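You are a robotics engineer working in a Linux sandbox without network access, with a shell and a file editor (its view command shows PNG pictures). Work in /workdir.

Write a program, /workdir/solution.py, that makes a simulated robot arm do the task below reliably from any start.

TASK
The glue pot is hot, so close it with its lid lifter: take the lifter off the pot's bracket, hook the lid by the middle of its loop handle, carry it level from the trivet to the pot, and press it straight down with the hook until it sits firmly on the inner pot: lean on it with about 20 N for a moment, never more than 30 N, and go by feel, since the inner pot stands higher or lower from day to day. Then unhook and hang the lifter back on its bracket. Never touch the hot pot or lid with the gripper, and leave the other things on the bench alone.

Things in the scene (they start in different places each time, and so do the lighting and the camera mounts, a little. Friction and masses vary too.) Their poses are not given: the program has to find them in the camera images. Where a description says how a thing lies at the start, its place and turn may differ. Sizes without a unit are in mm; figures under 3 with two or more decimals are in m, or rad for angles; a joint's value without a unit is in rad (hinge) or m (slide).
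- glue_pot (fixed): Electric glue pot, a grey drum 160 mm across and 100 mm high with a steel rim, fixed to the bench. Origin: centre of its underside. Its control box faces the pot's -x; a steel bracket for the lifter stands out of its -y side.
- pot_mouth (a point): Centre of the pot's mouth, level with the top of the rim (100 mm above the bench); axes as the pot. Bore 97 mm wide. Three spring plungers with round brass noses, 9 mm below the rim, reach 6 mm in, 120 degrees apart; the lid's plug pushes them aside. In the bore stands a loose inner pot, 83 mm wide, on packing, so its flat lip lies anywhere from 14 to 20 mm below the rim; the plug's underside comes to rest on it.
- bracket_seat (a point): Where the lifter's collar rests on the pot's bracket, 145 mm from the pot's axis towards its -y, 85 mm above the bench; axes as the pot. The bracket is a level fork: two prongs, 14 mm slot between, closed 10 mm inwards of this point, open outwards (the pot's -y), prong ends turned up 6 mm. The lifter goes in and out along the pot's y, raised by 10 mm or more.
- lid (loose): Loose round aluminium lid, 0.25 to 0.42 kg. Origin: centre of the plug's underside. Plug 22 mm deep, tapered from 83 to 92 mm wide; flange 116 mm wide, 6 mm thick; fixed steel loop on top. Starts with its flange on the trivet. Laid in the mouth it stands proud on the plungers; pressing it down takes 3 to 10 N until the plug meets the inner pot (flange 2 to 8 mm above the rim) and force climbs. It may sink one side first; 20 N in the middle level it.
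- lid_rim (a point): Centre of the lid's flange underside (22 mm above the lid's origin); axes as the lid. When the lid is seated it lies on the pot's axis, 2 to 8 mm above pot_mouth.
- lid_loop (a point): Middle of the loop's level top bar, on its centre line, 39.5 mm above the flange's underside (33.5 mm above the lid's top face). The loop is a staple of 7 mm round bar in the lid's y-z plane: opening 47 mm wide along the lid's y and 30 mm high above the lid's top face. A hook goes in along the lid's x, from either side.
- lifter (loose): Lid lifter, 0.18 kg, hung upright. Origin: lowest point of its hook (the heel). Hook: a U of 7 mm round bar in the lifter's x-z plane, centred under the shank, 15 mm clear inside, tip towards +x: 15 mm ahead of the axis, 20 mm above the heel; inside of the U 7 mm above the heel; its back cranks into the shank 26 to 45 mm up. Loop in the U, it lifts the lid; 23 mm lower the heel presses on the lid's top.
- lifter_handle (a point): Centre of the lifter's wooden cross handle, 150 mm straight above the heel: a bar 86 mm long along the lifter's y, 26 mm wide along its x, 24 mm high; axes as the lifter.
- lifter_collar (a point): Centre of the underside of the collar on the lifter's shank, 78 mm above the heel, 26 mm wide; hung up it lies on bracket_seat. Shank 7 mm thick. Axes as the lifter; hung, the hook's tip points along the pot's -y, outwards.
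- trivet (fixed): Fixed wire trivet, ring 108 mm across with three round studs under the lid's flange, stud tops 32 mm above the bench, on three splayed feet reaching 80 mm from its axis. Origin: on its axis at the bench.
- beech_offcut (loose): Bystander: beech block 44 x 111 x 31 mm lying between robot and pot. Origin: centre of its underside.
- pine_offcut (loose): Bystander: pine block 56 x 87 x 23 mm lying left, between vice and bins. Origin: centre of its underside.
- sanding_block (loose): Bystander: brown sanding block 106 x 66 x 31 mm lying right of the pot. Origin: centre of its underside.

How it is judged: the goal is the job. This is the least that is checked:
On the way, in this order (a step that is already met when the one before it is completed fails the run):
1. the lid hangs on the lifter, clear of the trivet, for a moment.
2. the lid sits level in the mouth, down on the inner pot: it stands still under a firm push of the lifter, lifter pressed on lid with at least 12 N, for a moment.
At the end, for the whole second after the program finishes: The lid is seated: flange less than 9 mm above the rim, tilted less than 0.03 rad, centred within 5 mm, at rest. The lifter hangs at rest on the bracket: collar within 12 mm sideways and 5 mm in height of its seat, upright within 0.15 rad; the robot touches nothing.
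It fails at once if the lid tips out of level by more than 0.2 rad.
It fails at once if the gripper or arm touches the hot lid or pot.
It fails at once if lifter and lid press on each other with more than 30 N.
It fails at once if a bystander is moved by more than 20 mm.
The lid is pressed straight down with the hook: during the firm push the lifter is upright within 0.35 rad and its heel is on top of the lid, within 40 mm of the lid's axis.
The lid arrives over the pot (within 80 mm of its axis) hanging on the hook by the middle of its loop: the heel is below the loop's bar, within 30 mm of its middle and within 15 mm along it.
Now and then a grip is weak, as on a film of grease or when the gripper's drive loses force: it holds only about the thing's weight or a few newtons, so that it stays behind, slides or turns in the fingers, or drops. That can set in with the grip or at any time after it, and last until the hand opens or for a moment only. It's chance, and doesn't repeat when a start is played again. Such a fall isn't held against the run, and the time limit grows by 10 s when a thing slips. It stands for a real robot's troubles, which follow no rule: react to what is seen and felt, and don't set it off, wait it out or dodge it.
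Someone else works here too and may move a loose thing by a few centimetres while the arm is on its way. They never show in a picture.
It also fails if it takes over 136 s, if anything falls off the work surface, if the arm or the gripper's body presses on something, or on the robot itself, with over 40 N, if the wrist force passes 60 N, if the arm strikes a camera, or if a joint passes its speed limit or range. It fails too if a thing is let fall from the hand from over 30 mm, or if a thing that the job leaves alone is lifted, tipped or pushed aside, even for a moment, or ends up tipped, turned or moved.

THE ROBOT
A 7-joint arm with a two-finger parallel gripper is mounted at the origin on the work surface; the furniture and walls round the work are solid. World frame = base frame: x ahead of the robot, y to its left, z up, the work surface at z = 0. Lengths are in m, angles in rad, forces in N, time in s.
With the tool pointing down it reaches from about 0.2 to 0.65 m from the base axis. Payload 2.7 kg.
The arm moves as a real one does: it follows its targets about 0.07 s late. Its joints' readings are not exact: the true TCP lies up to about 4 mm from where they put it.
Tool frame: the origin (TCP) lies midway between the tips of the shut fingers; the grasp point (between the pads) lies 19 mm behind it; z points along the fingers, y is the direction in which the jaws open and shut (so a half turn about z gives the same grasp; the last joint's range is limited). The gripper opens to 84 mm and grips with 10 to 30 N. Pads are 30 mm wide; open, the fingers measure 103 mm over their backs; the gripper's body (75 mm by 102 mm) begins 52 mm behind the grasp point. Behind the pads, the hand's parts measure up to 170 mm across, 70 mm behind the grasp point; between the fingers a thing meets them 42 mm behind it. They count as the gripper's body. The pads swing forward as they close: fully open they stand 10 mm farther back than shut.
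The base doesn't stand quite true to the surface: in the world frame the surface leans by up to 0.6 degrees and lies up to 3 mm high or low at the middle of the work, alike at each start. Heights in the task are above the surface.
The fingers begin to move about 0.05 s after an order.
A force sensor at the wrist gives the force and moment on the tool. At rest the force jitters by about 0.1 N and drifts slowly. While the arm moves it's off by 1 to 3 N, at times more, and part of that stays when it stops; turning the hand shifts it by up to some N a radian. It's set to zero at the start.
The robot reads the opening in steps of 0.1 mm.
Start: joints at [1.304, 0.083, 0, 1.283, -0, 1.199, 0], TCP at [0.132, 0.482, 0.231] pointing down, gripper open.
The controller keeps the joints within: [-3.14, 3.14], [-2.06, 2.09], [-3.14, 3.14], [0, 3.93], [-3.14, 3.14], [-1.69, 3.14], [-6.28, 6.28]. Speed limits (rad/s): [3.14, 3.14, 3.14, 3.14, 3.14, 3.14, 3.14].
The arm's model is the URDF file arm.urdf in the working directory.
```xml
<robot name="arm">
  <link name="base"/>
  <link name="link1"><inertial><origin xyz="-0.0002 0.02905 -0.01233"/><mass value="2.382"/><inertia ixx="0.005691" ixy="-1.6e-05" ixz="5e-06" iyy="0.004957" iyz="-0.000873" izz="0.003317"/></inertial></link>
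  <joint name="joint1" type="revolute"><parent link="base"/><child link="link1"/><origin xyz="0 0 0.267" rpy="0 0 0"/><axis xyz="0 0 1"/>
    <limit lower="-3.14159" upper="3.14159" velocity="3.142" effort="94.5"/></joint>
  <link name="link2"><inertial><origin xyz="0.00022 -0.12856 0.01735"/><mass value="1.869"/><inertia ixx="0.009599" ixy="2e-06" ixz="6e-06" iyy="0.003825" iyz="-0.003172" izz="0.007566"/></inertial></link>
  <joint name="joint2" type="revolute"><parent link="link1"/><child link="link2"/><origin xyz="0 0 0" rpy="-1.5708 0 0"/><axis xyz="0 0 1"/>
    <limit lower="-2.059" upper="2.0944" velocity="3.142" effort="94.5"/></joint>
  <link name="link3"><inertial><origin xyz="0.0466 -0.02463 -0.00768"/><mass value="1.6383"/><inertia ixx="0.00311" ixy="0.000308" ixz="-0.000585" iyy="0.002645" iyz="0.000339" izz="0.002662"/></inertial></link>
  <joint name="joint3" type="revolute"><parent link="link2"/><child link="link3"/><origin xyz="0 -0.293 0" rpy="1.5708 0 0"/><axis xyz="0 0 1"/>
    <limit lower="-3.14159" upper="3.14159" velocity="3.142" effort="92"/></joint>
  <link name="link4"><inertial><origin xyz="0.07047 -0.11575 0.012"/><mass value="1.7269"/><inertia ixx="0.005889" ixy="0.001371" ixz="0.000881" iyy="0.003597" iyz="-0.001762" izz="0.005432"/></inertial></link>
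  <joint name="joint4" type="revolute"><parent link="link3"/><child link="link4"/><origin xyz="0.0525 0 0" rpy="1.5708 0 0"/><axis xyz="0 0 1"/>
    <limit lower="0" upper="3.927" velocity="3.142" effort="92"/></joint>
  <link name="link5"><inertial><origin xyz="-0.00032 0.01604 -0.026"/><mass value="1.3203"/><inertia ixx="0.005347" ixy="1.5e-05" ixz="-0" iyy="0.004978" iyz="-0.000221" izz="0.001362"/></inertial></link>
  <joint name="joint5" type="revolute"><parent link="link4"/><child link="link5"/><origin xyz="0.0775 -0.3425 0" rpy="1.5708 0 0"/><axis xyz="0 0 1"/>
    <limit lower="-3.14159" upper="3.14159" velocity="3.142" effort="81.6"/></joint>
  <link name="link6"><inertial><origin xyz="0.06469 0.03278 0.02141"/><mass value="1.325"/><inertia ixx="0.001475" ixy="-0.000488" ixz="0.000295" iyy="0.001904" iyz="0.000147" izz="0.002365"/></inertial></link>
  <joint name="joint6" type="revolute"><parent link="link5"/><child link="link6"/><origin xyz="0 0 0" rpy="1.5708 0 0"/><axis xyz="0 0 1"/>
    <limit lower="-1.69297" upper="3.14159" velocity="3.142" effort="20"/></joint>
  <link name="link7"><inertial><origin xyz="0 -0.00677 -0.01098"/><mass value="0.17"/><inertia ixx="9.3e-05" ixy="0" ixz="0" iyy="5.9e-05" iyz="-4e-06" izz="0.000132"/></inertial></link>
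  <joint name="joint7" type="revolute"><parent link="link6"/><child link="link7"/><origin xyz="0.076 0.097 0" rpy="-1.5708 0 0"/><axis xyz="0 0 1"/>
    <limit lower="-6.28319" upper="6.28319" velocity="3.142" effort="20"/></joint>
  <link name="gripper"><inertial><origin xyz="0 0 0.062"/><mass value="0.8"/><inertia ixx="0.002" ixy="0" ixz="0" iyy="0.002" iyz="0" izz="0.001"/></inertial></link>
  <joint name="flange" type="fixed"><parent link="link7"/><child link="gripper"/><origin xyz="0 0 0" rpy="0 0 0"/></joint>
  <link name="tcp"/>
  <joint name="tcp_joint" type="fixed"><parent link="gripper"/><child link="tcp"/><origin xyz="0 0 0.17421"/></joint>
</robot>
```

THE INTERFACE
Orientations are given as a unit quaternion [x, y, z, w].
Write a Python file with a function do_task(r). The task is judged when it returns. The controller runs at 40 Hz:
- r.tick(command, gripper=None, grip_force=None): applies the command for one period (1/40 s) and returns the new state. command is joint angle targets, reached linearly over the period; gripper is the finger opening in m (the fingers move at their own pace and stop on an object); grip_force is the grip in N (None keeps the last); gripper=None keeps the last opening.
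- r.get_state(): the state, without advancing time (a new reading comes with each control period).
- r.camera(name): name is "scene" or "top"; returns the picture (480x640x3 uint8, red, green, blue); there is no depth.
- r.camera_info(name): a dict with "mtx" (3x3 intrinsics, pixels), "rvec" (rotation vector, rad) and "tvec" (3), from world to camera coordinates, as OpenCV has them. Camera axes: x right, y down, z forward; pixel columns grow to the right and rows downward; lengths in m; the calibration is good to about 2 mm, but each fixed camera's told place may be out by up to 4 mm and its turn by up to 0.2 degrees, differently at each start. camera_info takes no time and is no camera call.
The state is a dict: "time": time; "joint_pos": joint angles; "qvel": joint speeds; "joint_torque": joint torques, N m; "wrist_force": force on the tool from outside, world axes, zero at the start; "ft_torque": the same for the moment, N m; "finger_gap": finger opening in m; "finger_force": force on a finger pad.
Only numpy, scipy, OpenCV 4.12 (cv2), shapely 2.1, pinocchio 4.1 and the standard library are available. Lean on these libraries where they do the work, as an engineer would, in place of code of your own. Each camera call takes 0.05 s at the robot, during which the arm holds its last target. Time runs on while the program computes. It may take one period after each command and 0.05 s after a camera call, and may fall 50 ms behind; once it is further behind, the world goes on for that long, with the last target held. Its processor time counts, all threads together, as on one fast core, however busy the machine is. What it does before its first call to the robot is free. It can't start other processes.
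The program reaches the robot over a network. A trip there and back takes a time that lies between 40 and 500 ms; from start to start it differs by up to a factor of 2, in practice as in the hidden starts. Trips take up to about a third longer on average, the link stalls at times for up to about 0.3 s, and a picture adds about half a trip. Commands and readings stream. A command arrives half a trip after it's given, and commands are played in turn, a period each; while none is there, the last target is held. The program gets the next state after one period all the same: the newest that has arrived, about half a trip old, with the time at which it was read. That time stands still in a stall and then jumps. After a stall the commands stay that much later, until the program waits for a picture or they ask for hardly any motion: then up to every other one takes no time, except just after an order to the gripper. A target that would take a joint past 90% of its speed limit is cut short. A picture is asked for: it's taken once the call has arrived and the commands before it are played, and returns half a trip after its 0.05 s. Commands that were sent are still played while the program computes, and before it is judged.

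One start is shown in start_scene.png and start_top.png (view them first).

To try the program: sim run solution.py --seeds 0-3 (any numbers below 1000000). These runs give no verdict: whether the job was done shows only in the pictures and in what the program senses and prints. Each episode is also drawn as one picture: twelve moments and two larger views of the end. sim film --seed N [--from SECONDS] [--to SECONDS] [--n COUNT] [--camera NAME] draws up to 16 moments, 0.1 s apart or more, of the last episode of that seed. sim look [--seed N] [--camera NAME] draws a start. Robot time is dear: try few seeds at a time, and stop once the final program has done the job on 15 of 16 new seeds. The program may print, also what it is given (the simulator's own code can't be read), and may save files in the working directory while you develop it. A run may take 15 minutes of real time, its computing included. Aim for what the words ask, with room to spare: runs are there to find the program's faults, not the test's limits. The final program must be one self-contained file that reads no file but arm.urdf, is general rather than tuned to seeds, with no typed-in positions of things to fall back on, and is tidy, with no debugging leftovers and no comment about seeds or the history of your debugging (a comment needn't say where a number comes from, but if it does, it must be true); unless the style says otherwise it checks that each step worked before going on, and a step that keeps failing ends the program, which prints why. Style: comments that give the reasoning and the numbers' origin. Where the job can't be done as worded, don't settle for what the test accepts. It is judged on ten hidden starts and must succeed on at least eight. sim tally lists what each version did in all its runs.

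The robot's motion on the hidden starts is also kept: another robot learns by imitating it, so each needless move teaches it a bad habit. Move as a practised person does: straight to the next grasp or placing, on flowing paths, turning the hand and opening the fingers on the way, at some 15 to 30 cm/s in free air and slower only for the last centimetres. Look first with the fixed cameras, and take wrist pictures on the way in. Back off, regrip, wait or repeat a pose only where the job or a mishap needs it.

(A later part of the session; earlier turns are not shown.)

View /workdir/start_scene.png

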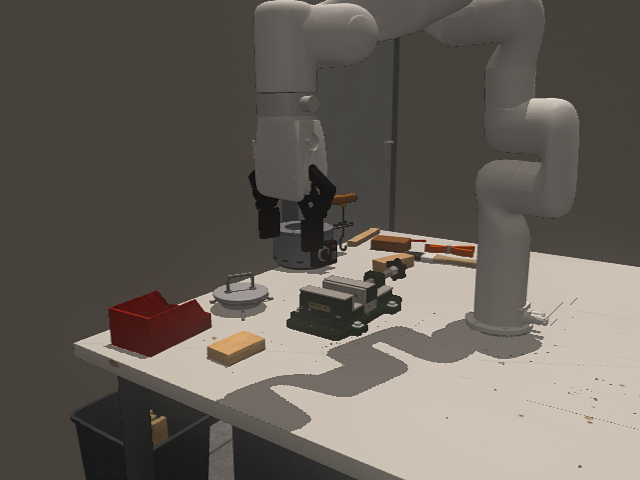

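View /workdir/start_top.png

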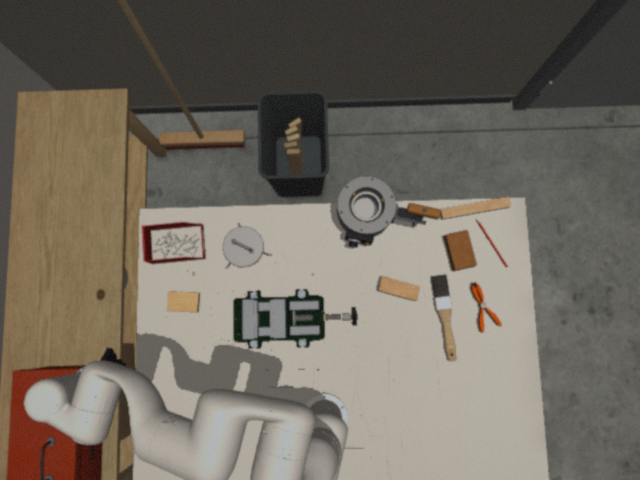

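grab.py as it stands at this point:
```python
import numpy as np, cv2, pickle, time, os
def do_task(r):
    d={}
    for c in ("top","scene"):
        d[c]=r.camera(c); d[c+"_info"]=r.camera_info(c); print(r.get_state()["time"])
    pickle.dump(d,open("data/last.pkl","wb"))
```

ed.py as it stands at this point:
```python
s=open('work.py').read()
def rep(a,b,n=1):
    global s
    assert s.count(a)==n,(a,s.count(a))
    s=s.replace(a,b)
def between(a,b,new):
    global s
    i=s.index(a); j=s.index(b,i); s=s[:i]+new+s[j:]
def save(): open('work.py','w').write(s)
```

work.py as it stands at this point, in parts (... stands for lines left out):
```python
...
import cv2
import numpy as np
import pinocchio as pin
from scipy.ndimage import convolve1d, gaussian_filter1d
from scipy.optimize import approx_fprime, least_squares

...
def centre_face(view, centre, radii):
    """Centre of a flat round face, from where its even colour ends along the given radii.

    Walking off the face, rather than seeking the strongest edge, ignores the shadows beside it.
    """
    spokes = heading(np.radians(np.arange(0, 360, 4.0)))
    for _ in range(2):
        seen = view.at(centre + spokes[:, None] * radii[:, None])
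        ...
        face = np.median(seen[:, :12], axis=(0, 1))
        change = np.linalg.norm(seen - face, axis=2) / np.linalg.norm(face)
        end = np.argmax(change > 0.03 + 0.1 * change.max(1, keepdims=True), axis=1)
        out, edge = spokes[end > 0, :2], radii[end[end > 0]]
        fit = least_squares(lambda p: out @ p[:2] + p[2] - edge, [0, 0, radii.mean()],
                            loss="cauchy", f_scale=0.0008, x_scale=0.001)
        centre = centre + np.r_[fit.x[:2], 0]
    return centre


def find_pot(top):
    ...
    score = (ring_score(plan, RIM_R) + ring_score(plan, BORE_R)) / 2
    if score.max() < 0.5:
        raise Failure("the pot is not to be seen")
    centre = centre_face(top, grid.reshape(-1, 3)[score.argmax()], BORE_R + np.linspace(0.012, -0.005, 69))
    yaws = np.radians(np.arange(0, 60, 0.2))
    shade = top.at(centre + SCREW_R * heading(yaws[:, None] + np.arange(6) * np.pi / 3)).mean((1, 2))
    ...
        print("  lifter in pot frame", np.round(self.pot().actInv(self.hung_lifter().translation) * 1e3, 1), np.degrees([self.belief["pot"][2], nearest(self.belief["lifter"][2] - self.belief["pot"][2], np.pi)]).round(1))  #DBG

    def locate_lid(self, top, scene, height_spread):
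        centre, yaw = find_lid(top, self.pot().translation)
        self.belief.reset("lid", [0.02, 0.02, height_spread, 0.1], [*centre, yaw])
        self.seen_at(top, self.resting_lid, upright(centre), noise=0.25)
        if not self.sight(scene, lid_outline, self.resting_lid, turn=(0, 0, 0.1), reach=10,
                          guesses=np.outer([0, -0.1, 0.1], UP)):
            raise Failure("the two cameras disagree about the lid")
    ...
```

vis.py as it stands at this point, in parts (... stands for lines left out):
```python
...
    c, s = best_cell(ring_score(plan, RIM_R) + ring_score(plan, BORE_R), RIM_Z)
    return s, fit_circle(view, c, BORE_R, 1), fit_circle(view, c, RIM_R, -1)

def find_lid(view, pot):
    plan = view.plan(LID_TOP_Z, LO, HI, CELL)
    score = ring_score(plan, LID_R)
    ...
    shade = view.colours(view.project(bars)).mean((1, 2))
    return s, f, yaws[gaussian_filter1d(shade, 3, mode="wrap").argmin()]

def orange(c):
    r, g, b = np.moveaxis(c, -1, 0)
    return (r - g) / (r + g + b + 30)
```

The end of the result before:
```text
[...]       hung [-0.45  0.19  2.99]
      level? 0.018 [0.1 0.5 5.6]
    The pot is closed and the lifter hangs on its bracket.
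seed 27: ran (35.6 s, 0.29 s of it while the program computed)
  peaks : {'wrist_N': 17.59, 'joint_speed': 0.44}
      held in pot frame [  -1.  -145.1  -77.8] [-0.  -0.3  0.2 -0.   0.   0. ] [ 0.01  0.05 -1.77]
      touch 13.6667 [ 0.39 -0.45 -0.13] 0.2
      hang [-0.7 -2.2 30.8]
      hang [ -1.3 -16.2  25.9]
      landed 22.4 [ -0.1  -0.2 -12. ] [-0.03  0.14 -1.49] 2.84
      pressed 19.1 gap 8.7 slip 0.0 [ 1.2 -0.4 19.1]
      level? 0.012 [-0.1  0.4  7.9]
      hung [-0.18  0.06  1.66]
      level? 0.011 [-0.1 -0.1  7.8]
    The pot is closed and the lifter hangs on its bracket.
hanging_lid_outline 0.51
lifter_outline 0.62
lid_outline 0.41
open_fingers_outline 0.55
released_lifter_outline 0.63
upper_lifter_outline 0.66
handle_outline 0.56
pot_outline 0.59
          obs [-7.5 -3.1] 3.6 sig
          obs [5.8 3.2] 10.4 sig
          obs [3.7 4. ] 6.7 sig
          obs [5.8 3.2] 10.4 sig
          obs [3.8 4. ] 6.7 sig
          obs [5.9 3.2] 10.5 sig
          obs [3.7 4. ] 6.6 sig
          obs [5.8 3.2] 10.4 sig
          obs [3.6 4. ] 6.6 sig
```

```bash
cd /workdir; head -40 data/out_20.txt; python3 - <<'E'
import pickle,cv2,numpy as np
log,pics,V=pickle.load(open("data/run_20.pkl","rb")); out=[]
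for (n,im,*_),(t,c,dbg) in list(zip(pics,V))[:3]:
    cr=cv2.resize(im[170:330,170:470],None,fx=4,fy=4,interpolation=cv2.INTER_CUBIC)
    for P,W in dbg:
        for p,w in zip((P-170+.5)*4,W): cv2.circle(cr,tuple(p.astype(int).tolist()),1,(0,255,0) if w>.3 else (255,0,0),-1)
    out.append(cr)
cv2.imwrite("pics/m.png",np.vstack(out)[...,::-1])
E
```

View /workdir/pics/m.png

```text
seed 20: ran (44.61 s, 0.82 s of it while the program computed)
  peaks (forces smoothed over 0.04 s; joint_speed as a share of its limit): {'wrist_N': 1.13, 'joint_speed': 0.34}
  printed:
      look top 0.5 [131.8 482.3 100.3] [-0.03  0.01 -0.04] 0.0
      look scene 1.15 [131.8 482.3 100.3] [-0.01  0.   -0.11] 0.0
          handle score 0.11
          obs [0. 0.] 0.0 sig
        fit handle_outline q 0.64 [-0.2  0.7 -0.2  0.   0.   1.2]
          obs [ 0.3 -0.1] 0.0 sig
          obs [-1.2] 0.0 sig
      lifter in pot frame [   0.8 -144.6  -93. ] [  7.8 182.3]
          obs [0. 0.] 0.0 sig
        fit lid_outline q 0.42 [-16.6 -11.5  -7.9   0.    0.   -4.7]
        fit lid_outline q 0.41 [-10.9  -3.2 -16.4   0.    0.  -34.4]
        fit lid_outline q 0.49 [-13.9  -9.3  -7.6   0.    0.   33.2]
          obs [-7.5 -3.1] 3.6 sig
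          obs [-133.2] 1.2 sig
      look scene 6.58 [ 538.3 -276.6    7. ] [0.01 0.01 0.24] 0.0
        fit pot_outline q 0.59 [13.2  7.1  8.6  0.   0.   0. ]
          obs [5.8 3.2] 10.4 sig
        fit released_lifter_outline q 0.63 [10.1  3.2 11.2  0.   0.   0. ]
          obs [3.7 4. ] 6.7 sig
    The lifter is not where it was; looking again.
      look top 11.65 [131.7 482.3 180.3] [0.02 0.02 0.16] 0.0
          handle score 0.11
        fit handle_outline q 0.66 [ 0.8  1.  -0.   0.   0.  -3.8]
          obs [0.4 0.3] 0.1 sig
          obs [3.8] 0.0 sig
      lifter in pot frame [   0.8 -144.7  -93. ] [  7.8 182. ]
      look scene 17.0 [ 538.2 -276.6    7. ] [ 0.01 -0.    0.1 ] 0.0
        fit pot_outline q 0.60 [13.3  7.2  8.6  0.   0.   0. ]
          obs [5.8 3.2] 10.4 sig
        fit released_lifter_outline q 0.64 [10.3  3.3 11.1  0.   0.   0. ]
          obs [3.8 4. ] 6.7 sig
    The lifter is not where it was; looking again.
      look top 22.07 [131.7 482.3 180.3] [ 0.02 -0.    0.19] 0.0
          handle score 0.11
        fit handle_outline q 0.68 [ 0.8  1.1 -0.1  0.   0.   3.9]
          obs [0.4 0.3] 0.1 sig
          obs [-3.9] 0.0 sig
```

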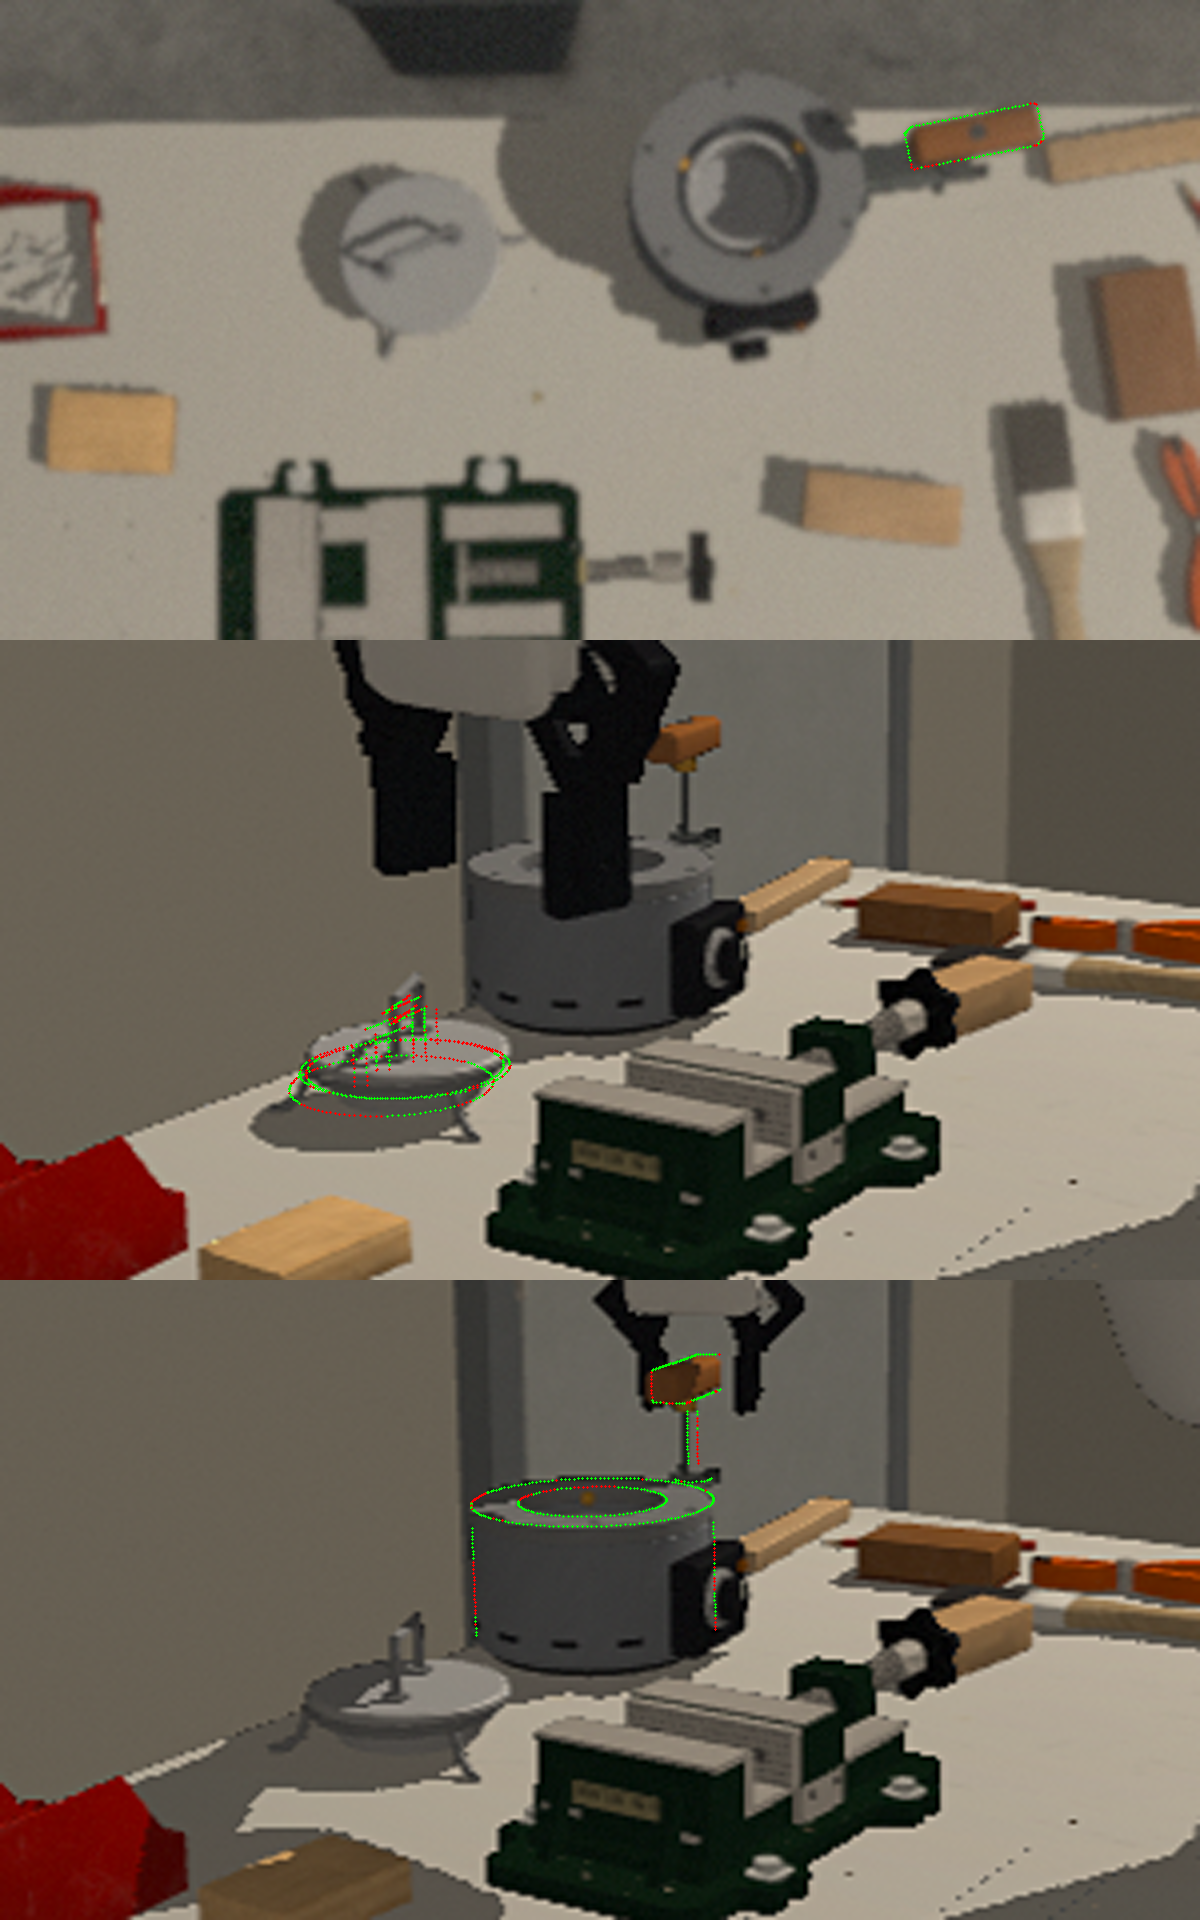

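```bash
cd /workdir; for s in $(seq 100 149); do sim run grab.py --seeds $s >/dev/null; mv data/last.pkl data/s$s.pkl; done
python3 - <<'E'
from ed import *
rep('''    Walking off the face, rather than seeking the strongest edge, ignores the shadows beside it.
''','''    Walking off the face, rather than seeking the strongest edge, ignores the shadows beside it.
    Also returns the share of the spokes that agree with the circle.
''')
rep('''        centre = centre + np.r_[fit.x[:2], 0]
    return centre
''','''        centre = centre + np.r_[fit.x[:2].clip(-0.005, 0.005), 0]
    return centre, np.sum(abs(fit.fun) < 0.0015) / len(spokes)
''')
rep('''        out, edge = spokes[end > 0''','''        if np.count_nonzero(end) < 10:
            return centre, 0.0
        out, edge = spokes[end > 0''')
rep("    centre = centre_face(top, grid.reshape(-1, 3)[score.argmax()], BORE_R","    centre, _ = centre_face(top, grid.reshape(-1, 3)[score.argmax()], BORE_R")
between("def find_lid","def orange",'''def lid_candidates(top, pot):
    """Poses of the likeliest lid-sized discs beside the pot, each with how even its face is.

    There are several because in low light the lid's shadow is as good a circle as the lid.
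    """
    grid = plan_grid(TRIVET_Z)
    score = ring_score(top.at(grid), LID_R)
    score[np.linalg.norm((grid - pot)[..., :2], axis=2) < RIM_R + PLUG_R] = 0
    score[score < maximum_filter(score, 5)] = 0
    yaws = np.radians(np.arange(180.0))
    bars = np.linspace(-BAR_HALF, BAR_HALF, 21)[:, None] * heading(yaws + np.pi / 2)[:, None]
    for cell in np.argsort(score, axis=None)[-4:]:
        centre, even = centre_face(top, grid.reshape(-1, 3)[cell], LID_R + np.linspace(-0.012, 0.005, 69))
        # The loop's bar and its two feet are darker than the face.
        shade = top.at(centre + bars + BAR_H * UP).mean((1, 2)) + top.at(centre + bars[:, [0, -1]]).mean((1, 2))
        print("      cand %.2f %.2f" % (score.ravel()[cell], even), (centre * 1e3).round(1))  #DBG
        yield upright(centre, yaws[gaussian_filter1d(shade, 3, mode="wrap").argmin()]), even


''')
rep("convolve1d, gaussian_filter1d","convolve1d, gaussian_filter1d, maximum_filter")
between("        centre, yaw = find_lid(","        if not self.sight(scene, lid_outline",'''        def merit(candidate):
            pose, even = candidate
            return even + fit_outline(scene, lid_outline, pose, (0, 0, 0.1), reach=8)[1]

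        lid, even = max(lid_candidates(top, self.pot().translation), key=merit)
        if even < 0.3:
            raise Failure("the lid is not to be seen")
        self.belief.reset("lid", [0.02, 0.02, height_spread, 0.1], [*lid.translation, yaw_of(lid)])
        self.seen_at(top, self.resting_lid, lid, noise=0.25)
''')
rep('''turn=(0, 0, 0.1), reach=10,''','''turn=(0, 0, 0.1), reach=8,''')
save()
E
cat > t6.py <<'E'
import work,pickle,glob,time,io,contextlib,sys
from work import *
np.set_printoptions(precision=1,suppress=True,linewidth=170)
D={int(f[6:-4]):pickle.load(open(f,'rb')) for f in glob.glob("data/s*.pkl")}
for f in glob.glob("data/run_*.pkl"):
    p=pickle.load(open(f,'rb'))[1]; D.setdefault(int(f[9:-4]),dict(top=p[0][1],top_info=p[0][2],scene=p[1][1],scene_info=p[1][2]))
class R:
    def __init__(s,d): s.d=d
    def get_state(s): return dict(time=0,joint_pos=np.ones(7),wrist_force=np.zeros(3),ft_torque=np.zeros(3),finger_force=0)
    def camera(s,n): return s.d[n]
    def camera_info(s,n): return s.d[n+"_info"]
out=[]
for k in sorted(D):
    J=Job(R(D[k])); b=io.StringIO(); VIEWS.clear()
    try:
        with contextlib.redirect_stdout(b): J.survey()
    except Failure as e: print(k,"FAIL",e,b.getvalue()); continue
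    L=b.getvalue().splitlines(); g=lambda w:[l.split() for l in L if w in l]
    top,sc=VIEWS; pot=J.pot().translation
    c2,e2=centre_face(top,pot,BORE_R+np.linspace(.012,-.005,69)); o=fit_outline(top,lambda e:np.vstack([circle(e,0,.079),circle(e,0,BORE_R)]),J.pot(),reach=1)[0].translation-pot
    print(k,"h",g("handle score")[0][2],g("handle_out")[0][3],J.pot().actInv(J.hung_lifter().translation)[:2]*1e3,"%.0f"%np.degrees(J.hung_turn),"pot %.2f"%e2,o[:2]*1e3,"lid",[c[1]+"/"+c[2] for c in g("cand")[::-1][:3]],max(c[3] for c in g("lid_out")[-3:]),g("obs")[-2][-2])
    for v in (top,sc):
        T=J.resting_lid(); c=np.round(v.project(T.translation+.01*UP)); im=cv2.resize(cv2.getRectSubPix(v.image,(65,49),tuple(c)),None,fx=2,fy=2)
        for p in (v.project(place(T,lid_outline(T.actInv(v.mount().translation))[::3,:3]))-c+[32.5,24.5])*2: cv2.circle(im,tuple(p.astype(int).tolist()),0,(255,0,0))
        out.append(im)
while len(out)%14: out.append(out[0]*0)
cv2.imwrite("pics/m.png",np.vstack([np.hstack(out[i:i+14]) for i in range(0,len(out),14)])[...,::-1].astype(np.uint8))
E
python3 t6.py | tr -d "'"
```

View /workdir/pics/m.png

```text
    fit <lambda> q 0.82 [-0.7  0.3 -0.2  0.   0.   0. ]
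0 h 0.14 0.66 [  -0.3 -145.4] -178 pot 1.00 [-0.7  0.3] lid [0.71/0.93, 0.66/0.93, 0.52/0.00] 0.78 2.0
    fit <lambda> q 0.79 [-0.7 -0.2 -0.1  0.   0.   0. ]
1 h 0.16 0.64 [  -1.4 -144.6] -179 pot 1.00 [-0.7 -0.2] lid [0.66/0.69, 0.48/0.00, 0.46/0.10] 0.83 1.0
    fit <lambda> q 0.79 [-0.8  0.1 -0.2  0.   0.   0. ]
2 h 0.14 0.57 [  -1.4 -148. ] -178 pot 1.00 [-0.8  0.1] lid [0.73/0.63, 0.52/0.13, 0.51/0.00] 0.70 1.8
    fit <lambda> q 0.70 [-0.1  0.5 -0.   0.   0.   0. ]
3 h 0.13 0.64 [  -0.2 -144.5] -182 pot 1.00 [-0.1  0.5] lid [0.72/1.00, 0.52/0.00, 0.50/0.00] 0.73 1.1
    fit <lambda> q 0.85 [-0.5  0.3 -0.1  0.   0.   0. ]
4 h 0.16 0.67 [  -1.2 -144.1] -181 pot 0.99 [-0.5  0.3] lid [0.69/1.00, 0.54/0.00, 0.54/0.14] 0.77 1.1
    fit <lambda> q 0.86 [-0.5  0.2 -0.1  0.   0.   0. ]
5 h 0.16 0.65 [  -0.5 -144.1] -180 pot 1.00 [-0.5  0.2] lid [0.61/1.00, 0.59/1.00, 0.50/0.21] 0.78 1.3
    fit <lambda> q 0.80 [-0.6  0.3 -0.1  0.   0.   0. ]
6 h 0.12 0.67 [  -0.4 -144.8] -179 pot 1.00 [-0.6  0.3] lid [0.64/1.00, 0.62/1.00, 0.61/1.00] 0.73 0.8
    fit <lambda> q 0.81 [-0.6  0.3 -0.2  0.   0.   0. ]
7 h 0.15 0.67 [  -1.1 -145.2] -180 pot 1.00 [-0.6  0.3] lid [0.69/1.00, 0.51/0.00, 0.50/0.17] 0.81 1.4
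    fit <lambda> q 0.83 [-0.5  0.4 -0.1  0.   0.   0. ]
8 h 0.17 0.60 [  -0.7 -143. ] -177 pot 1.00 [-0.5  0.4] lid [0.66/1.00, 0.65/1.00, 0.50/0.26] 0.70 0.9
    fit <lambda> q 0.87 [-0.4  0.2 -0.1  0.   0.   0. ]
9 h 0.16 0.58 [  -0.5 -143.5] -177 pot 1.00 [-0.4  0.2] lid [0.67/1.00, 0.65/1.00, 0.47/0.00] 0.80 1.5
    fit <lambda> q 0.82 [-0.9  0.2 -0.2  0.   0.   0. ]
10 h 0.14 0.62 [  -0.3 -145.6] -177 pot 1.00 [-0.9  0.2] lid [0.59/0.94, 0.53/0.00, 0.49/0.18] 0.77 0.5
    fit <lambda> q 0.78 [-0.8  0.1 -0.2  0.   0.   0. ]
11 h 0.13 0.75 [  -0.7 -145.3] -181 pot 1.00 [-0.8  0.1] lid [0.73/0.80, 0.53/0.49, 0.51/0.00] 0.64 1.0
    fit <lambda> q 0.86 [-0.6  0.1 -0.1  0.   0.   0. ]
12 h 0.14 0.68 [  -0.1 -144.6] -181 pot 1.00 [-0.6  0.1] lid [0.68/0.98, 0.50/0.19, 0.49/0.30] 0.80 0.5
    fit <lambda> q 0.80 [-0.7  0.  -0.2  0.   0.   0. ]
13 h 0.12 0.63 [  -0.5 -145. ] -181 pot 1.00 [-0.7  0. ] lid [0.71/1.00, 0.50/0.00, 0.46/0.14] 0.77 0.8
    fit <lambda> q 0.80 [-0.9  0.1 -0.2  0.   0.   0. ]
14 h 0.14 0.59 [  -0.2 -143.8] -177 pot 1.00 [-0.9  0.1] lid [0.61/0.63, 0.51/0.11, 0.49/0.00] 0.76 0.5
    fit <lambda> q 0.89 [-0.5  0.1 -0.1  0.   0.   0. ]
15 h 0.14 0.64 [  -0.7 -144.1] -180 pot 1.00 [-0.5  0.1] lid [0.67/1.00, 0.64/1.00, 0.63/1.00] 0.72 1.4
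    fit <lambda> q 0.82 [-0.7  0.1 -0.2  0.   0.   0. ]
16 h 0.16 0.65 [  -0.5 -145. ] -176 pot 1.00 [-0.7  0.1] lid [0.70/1.00, 0.67/1.00, 0.53/0.00] 0.77 1.5
    fit <lambda> q 0.81 [-0.6  0.4 -0.2  0.   0.   0. ]
17 h 0.13 0.69 [  -1.6 -144.6] -177 pot 1.00 [-0.6  0.4] lid [0.75/1.00, 0.48/0.13, 0.47/0.00] 0.76 1.5
    fit <lambda> q 0.74 [-0.6  0.3 -0.1  0.   0.   0. ]
20 h 0.11 0.64 [   0.8 -144.6] -178 pot 0.83 [-0.6  0.3] lid [0.55/0.00, 0.52/0.54, 0.50/0.00] 0.69 0.2
    fit <lambda> q 0.85 [-0.7  0.1 -0.2  0.   0.   0. ]
21 h 0.15 0.56 [  -1.3 -144.3] -176 pot 1.00 [-0.7  0.1] lid [0.67/0.99, 0.51/0.19, 0.51/0.00] 0.79 0.8
    fit <lambda> q 0.79 [-0.6  0.4 -0.2  0.   0.   0. ]
22 h 0.17 0.64 [  -0.7 -144.7] -176 pot 1.00 [-0.6  0.4] lid [0.67/1.00, 0.66/1.00, 0.51/0.00] 0.67 1.6
    fit <lambda> q 0.74 [-0.8  0.  -0.2  0.   0.   0. ]
23 h 0.13 0.68 [  -0.6 -145.6] -180 pot 0.99 [-0.8  0. ] lid [0.67/0.78, 0.53/0.00, 0.52/0.26] 0.66 0.9
    fit <lambda> q 0.88 [-0.5  0.2 -0.1  0.   0.   0. ]
24 h 0.15 0.66 [  -0.7 -144. ] -176 pot 1.00 [-0.5  0.2] lid [0.68/1.00, 0.51/0.00, 0.46/0.23] 0.78 0.5
    fit <lambda> q 0.81 [-0.8  0.4 -0.2  0.   0.   0. ]
25 h 0.11 0.70 [  -0.9 -144.7] -182 pot 0.97 [-0.8  0.4] lid [0.75/0.61, 0.52/0.54, 0.50/0.14] 0.76 1.3
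    fit <lambda> q 0.75 [-0.7  0.1 -0.2  0.   0.   0. ]
26 h 0.13 0.65 [  -1.4 -144.2] -180 pot 1.00 [-0.7  0.1] lid [0.73/0.97, 0.51/0.00, 0.47/0.30] 0.77 1.7
    fit <lambda> q 0.80 [-0.7 -0.  -0.2  0.   0.   0. ]
27 h 0.15 0.65 [  -0.9 -144.8] -181 pot 1.00 [-0.7 -0. ] lid [0.70/0.78, 0.49/0.00, 0.48/0.00] 0.77 1.5
    fit <lambda> q 0.86 [-0.8  0.2 -0.2  0.   0.   0. ]
100 h 0.11 0.68 [  -0.4 -144.6] -176 pot 1.00 [-0.8  0.2] lid [0.73/1.00, 0.47/0.21, 0.46/0.00] 0.78 0.6
    fit <lambda> q 0.85 [-0.7  0.1 -0.2  0.   0.   0. ]
101 h 0.16 0.55 [  -0.8 -150.8] -181 pot 1.00 [-0.7  0.1] lid [0.80/1.00, 0.53/0.00, 0.48/0.12] 0.83 1.3
    fit <lambda> q 0.81 [-0.   0.4 -0.   0.   0.   0. ]
102 h 0.10 0.67 [  -0.8 -145.2] -179 pot 1.00 [-0.   0.4] lid [0.82/1.00, 0.49/0.00, 0.43/0.00] 0.79 1.7
    fit <lambda> q 0.83 [-0.5  0.4 -0.1  0.   0.   0. ]
103 h 0.15 0.64 [  -0.  -144.1] -180 pot 1.00 [-0.5  0.4] lid [0.73/1.00, 0.52/0.16, 0.50/0.00] 0.81 1.6
    fit <lambda> q 0.85 [-0.7  0.1 -0.2  0.   0.   0. ]
104 h 0.13 0.64 [  -0.9 -144.3] -179 pot 1.00 [-0.7  0.1] lid [0.70/0.89, 0.54/0.00, 0.51/0.10] 0.80 1.2
    fit <lambda> q 0.87 [-0.6  0.3 -0.2  0.   0.   0. ]
105 h 0.15 0.59 [  -0.9 -143.5] -180 pot 1.00 [-0.6  0.3] lid [0.71/1.00, 0.66/1.00, 0.54/0.12] 0.74 1.1
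    fit <lambda> q 0.67 [-0.5 -0.1 -0.1  0.   0.   0. ]
106 h 0.14 0.59 [   0.5 -144.7] -177 pot 0.63 [-0.5 -0.1] lid [0.52/0.31, 0.51/0.18, 0.51/0.16] 0.68 2.2
    fit <lambda> q 0.81 [-0.5  0.5 -0.2  0.   0.   0. ]
107 h 0.16 0.71 [  -0.3 -144.8] -180 pot 1.00 [-0.5  0.5] lid [0.64/0.98, 0.55/0.97, 0.48/0.12] 0.72 0.9
    fit <lambda> q 0.85 [-0.7  0.3 -0.2  0.   0.   0. ]
108 h 0.13 0.58 [  -0.1 -144.7] -174 pot 1.00 [-0.7  0.3] lid [0.68/0.98, 0.65/0.98, 0.51/0.00] 0.68 0.7
    fit <lambda> q 0.81 [-0.7  0.4 -0.2  0.   0.   0. ]
109 h 0.14 0.64 [  -1.  -144.3] -179 pot 1.00 [-0.7  0.4] lid [0.69/1.00, 0.68/1.00, 0.54/0.00] 0.80 2.2
    fit <lambda> q 0.73 [-1.1 -0.2 -0.3  0.   0.   0. ]
110 h 0.13 0.59 [  -0.8 -146.6] -177 pot 1.00 [-1.1 -0.2] lid [0.60/0.67, 0.52/0.00, 0.51/0.57] 0.64 1.0
    fit <lambda> q 0.58 [ 0.   1.3 -0.1  0.   0.   0. ]
111 h 0.13 0.72 [   1.1 -143.9] -177 pot 0.63 [0.  1.3] lid [0.49/0.08, 0.49/0.00, 0.49/0.44] 0.65 0.6
    fit <lambda> q 0.81 [-0.6  0.3 -0.1  0.   0.   0. ]
112 h 0.13 0.65 [  -0.5 -144.4] -177 pot 1.00 [-0.6  0.3] lid [0.54/0.00, 0.52/0.89, 0.49/0.12] 0.69 0.0
    fit <lambda> q 0.74 [-0.2  0.4 -0.1  0.   0.   0. ]
113 h 0.12 0.65 [  -0.  -149.7] -179 pot 1.00 [-0.2  0.4] lid [0.69/1.00, 0.64/1.00, 0.63/1.00] 0.74 0.4
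    fit <lambda> q 0.79 [-0.5  0.3 -0.1  0.   0.   0. ]
114 h 0.16 0.61 [  -0.9 -144.8] -179 pot 1.00 [-0.5  0.3] lid [0.65/1.00, 0.65/1.00, 0.55/0.19] 0.76 2.2
    fit <lambda> q 0.83 [-0.6  0.3 -0.2  0.   0.   0. ]
115 h 0.17 0.54 [  -0.9 -143.7] -179 pot 1.00 [-0.6  0.3] lid [0.68/1.00, 0.52/0.00, 0.52/0.14] 0.69 0.6
    fit <lambda> q 0.84 [-0.7  0.2 -0.2  0.   0.   0. ]
116 h 0.12 0.63 [  -0.9 -143.1] -177 pot 1.00 [-0.7  0.2] lid [0.68/1.00, 0.50/0.00, 0.48/0.07] 0.77 0.5
    fit <lambda> q 0.74 [-0.5  0.1 -0.1  0.   0.   0. ]
117 h 0.13 0.67 [   1.  -145.4] -180 pot 0.96 [-0.5  0.1] lid [0.68/0.74, 0.51/0.16, 0.47/0.00] 0.66 1.2
    fit <lambda> q 0.82 [-0.5  0.4 -0.1  0.   0.   0. ]
118 h 0.15 0.64 [  -0.5 -144.9] -177 pot 1.00 [-0.5  0.4] lid [0.68/1.00, 0.51/0.00, 0.51/0.23] 0.74 1.0
    fit <lambda> q 0.86 [-0.7  0.3 -0.2  0.   0.   0. ]
119 h 0.14 0.62 [  -0.3 -144.5] -182 pot 1.00 [-0.7  0.3] lid [0.72/1.00, 0.70/1.00, 0.51/0.17] 0.78 1.4
    fit <lambda> q 0.86 [-0.6  0.1 -0.2  0.   0.   0. ]
120 h 0.15 0.63 [  -0.8 -143.7] -180 pot 1.00 [-0.6  0.1] lid [0.75/1.00, 0.50/0.00, 0.48/0.14] 0.79 1.1
    fit <lambda> q 0.71 [-1.1  0.2 -0.3  0.   0.   0. ]
121 h 0.11 0.67 [  -0.4 -145.3] -179 pot 1.00 [-1.1  0.2] lid [0.67/0.81, 0.54/0.82, 0.51/0.00] 0.73 1.4
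    fit <lambda> q 0.79 [-0.8  0.4 -0.2  0.   0.   0. ]
122 h 0.10 0.68 [  -0.5 -145. ] -179 pot 1.00 [-0.8  0.4] lid [0.66/0.96, 0.65/0.97, 0.52/0.16] 0.77 1.2
    fit <lambda> q 0.76 [-0.9 -0.1 -0.2  0.   0.   0. ]
123 h 0.14 0.60 [  -0.5 -145.2] -179 pot 0.98 [-0.9 -0.1] lid [0.70/0.57, 0.58/0.46, 0.51/0.19] 0.69 1.6
    fit <lambda> q 0.81 [-0.7  0.3 -0.2  0.   0.   0. ]
124 h 0.15 0.59 [  -1.6 -144.3] -177 pot 1.00 [-0.7  0.3] lid [0.73/1.00, 0.53/0.16, 0.48/0.00] 0.74 0.7
    fit <lambda> q 0.83 [-0.7  0.2 -0.2  0.   0.   0. ]
125 h 0.13 0.68 [  -1.  -145.1] -177 pot 1.00 [-0.7  0.2] lid [0.66/1.00, 0.48/0.00, 0.47/0.26] 0.74 0.4
    fit <lambda> q 0.78 [-0.2  0.3 -0.1  0.   0.   0. ]
126 h 0.14 0.62 [  -0.1 -144.5] -176 pot 1.00 [-0.2  0.3] lid [0.68/0.66, 0.58/0.74, 0.53/0.18] 0.69 0.6
    fit <lambda> q 0.72 [-0.5  0.1 -0.1  0.   0.   0. ]
127 h 0.11 0.70 [  -0.6 -144.4] -177 pot 1.00 [-0.5  0.1] lid [0.67/0.92, 0.52/0.00, 0.51/0.18] 0.79 1.2
    fit <lambda> q 0.78 [-0.7 -0.1 -0.1  0.   0.   0. ]
128 h 0.13 0.56 [   2.3 -143.7] -185 pot 0.98 [-0.7 -0.1] lid [0.64/0.73, 0.50/0.00, 0.47/0.00] 0.76 0.8
    fit <lambda> q 0.79 [-0.5  0.1 -0.1  0.   0.   0. ]
129 h 0.14 0.64 [  -0.8 -145.1] -180 pot 1.00 [-0.5  0.1] lid [0.77/0.98, 0.47/0.00, 0.46/0.00] 0.78 0.2
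    fit <lambda> q 0.87 [-0.5  0.1 -0.1  0.   0.   0. ]
130 h 0.14 0.69 [  -0.7 -144.4] -181 pot 1.00 [-0.5  0.1] lid [0.78/1.00, 0.75/1.00, 0.50/0.22] 0.82 1.0
    fit <lambda> q 0.84 [-0.5  0.3 -0.1  0.   0.   0. ]
131 h 0.16 0.77 [  -0.7 -145. ] -178 pot 1.00 [-0.5  0.3] lid [0.73/1.00, 0.51/0.00, 0.49/0.00] 0.81 1.3
    fit <lambda> q 0.64 [-0.7 -0.1 -0.1  0.   0.   0. ]
132 h 0.15 0.73 [   0.5 -144.4] -177 pot 1.00 [-0.7 -0.1] lid [0.69/0.69, 0.52/0.00, 0.47/0.00] 0.69 0.6
    fit <lambda> q 0.77 [-0.9  0.3 -0.2  0.   0.   0. ]
133 h 0.16 0.66 [  -1.8 -144.6] -177 pot 0.90 [-0.9  0.3] lid [0.56/0.57, 0.49/0.18, 0.48/0.21] 0.80 0.7
    fit <lambda> q 0.79 [-0.8  0.2 -0.2  0.   0.   0. ]
134 h 0.18 0.45 [  -1.  -143.8] -176 pot 1.00 [-0.8  0.2] lid [0.67/0.98, 0.50/0.00, 0.49/0.00] 0.78 1.3
    fit <lambda> q 0.76 [-0.8 -0.1 -0.2  0.   0.   0. ]
135 h 0.13 0.62 [  -0.6 -144.5] -178 pot 1.00 [-0.8 -0.1] lid [0.68/0.73, 0.51/0.00, 0.47/0.00] 0.64 1.4
    fit <lambda> q 0.78 [-0.2  0.4 -0.   0.   0.   0. ]
136 h 0.15 0.61 [   0.5 -144.9] -181 pot 1.00 [-0.2  0.4] lid [0.62/1.00, 0.60/0.98, 0.52/0.00] 0.74 0.1
    fit <lambda> q 0.83 [-0.6  0.5 -0.2  0.   0.   0. ]
137 h 0.17 0.52 [  -1.4 -144.5] -177 pot 1.00 [-0.6  0.5] lid [0.78/1.00, 0.75/1.00, 0.51/0.13] 0.81 1.1
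    fit <lambda> q 0.79 [-0.8 -0.  -0.2  0.   0.   0. ]
138 h 0.10 0.66 [  -1.3 -145. ] -177 pot 1.00 [-0.8 -0. ] lid [0.67/0.78, 0.51/0.00, 0.48/0.20] 0.79 1.0
    fit <lambda> q 0.80 [-0.8  0.2 -0.2  0.   0.   0. ]
139 h 0.12 0.48 [   2.3 -145.7] -185 pot 1.00 [-0.8  0.2] lid [0.74/0.82, 0.51/0.00, 0.49/0.00] 0.81 1.3
    fit <lambda> q 0.74 [-1.   0.4 -0.2  0.   0.   0. ]
140 h 0.13 0.70 [  -0.7 -144.8] -180 pot 1.00 [-1.   0.4] lid [0.62/0.60, 0.51/0.47, 0.50/0.00] 0.64 0.7
    fit <lambda> q 0.76 [-0.7  0.3 -0.2  0.   0.   0. ]
141 h 0.12 0.71 [  -0.6 -144.7] -180 pot 1.00 [-0.7  0.3] lid [0.66/0.70, 0.60/0.53, 0.56/0.12] 0.74 1.6
    fit <lambda> q 0.77 [-0.3  0.2 -0.1  0.   0.   0. ]
142 h 0.15 0.61 [   0.2 -149.5] -182 pot 1.00 [-0.3  0.2] lid [0.65/1.00, 0.63/1.00, 0.49/0.11] 0.76 0.6
    fit <lambda> q 0.75 [-0.9  0.1 -0.2  0.   0.   0. ]
143 h 0.10 0.62 [  -0.6 -144.3] -177 pot 1.00 [-0.9  0.1] lid [0.61/0.73, 0.51/0.00, 0.46/0.00] 0.65 0.6
    fit <lambda> q 0.86 [-0.6  0.4 -0.2  0.   0.   0. ]
144 h 0.13 0.63 [  -0.4 -145.3] -177 pot 1.00 [-0.6  0.4] lid [0.65/1.00, 0.64/1.00, 0.61/1.00] 0.79 1.6
    fit <lambda> q 0.81 [-0.7  0.3 -0.2  0.   0.   0. ]
145 h 0.16 0.63 [  -0.5 -143.9] -177 pot 1.00 [-0.7  0.3] lid [0.64/1.00, 0.49/0.00, 0.48/0.18] 0.79 0.2
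    fit <lambda> q 0.82 [-0.5  0.2 -0.1  0.   0.   0. ]
146 h 0.11 0.74 [  -0.9 -144.8] -177 pot 1.00 [-0.5  0.2] lid [0.68/0.80, 0.55/0.11, 0.42/0.18] 0.80 1.0
    fit <lambda> q 0.83 [-0.8  0.1 -0.2  0.   0.   0. ]
147 h 0.17 0.53 [  -0.3 -149.5] -178 pot 1.00 [-0.8  0.1] lid [0.67/0.84, 0.52/0.00, 0.50/0.19] 0.79 0.4
    fit <lambda> q 0.85 [-0.6  0.3 -0.2  0.   0.   0. ]
148 h 0.14 0.71 [  -1.2 -144.6] -180 pot 1.00 [-0.6  0.3] lid [0.71/0.91, 0.52/0.76, 0.49/0.00] 0.83 1.0
    fit <lambda> q 0.79 [-0.3  0.4 -0.1  0.   0.   0. ]
149 h 0.13 0.59 [  -0.6 -146.6] -181 pot 1.00 [-0.3  0.4] lid [0.65/1.00, 0.65/1.00, 0.50/0.27] 0.77 1.6
```

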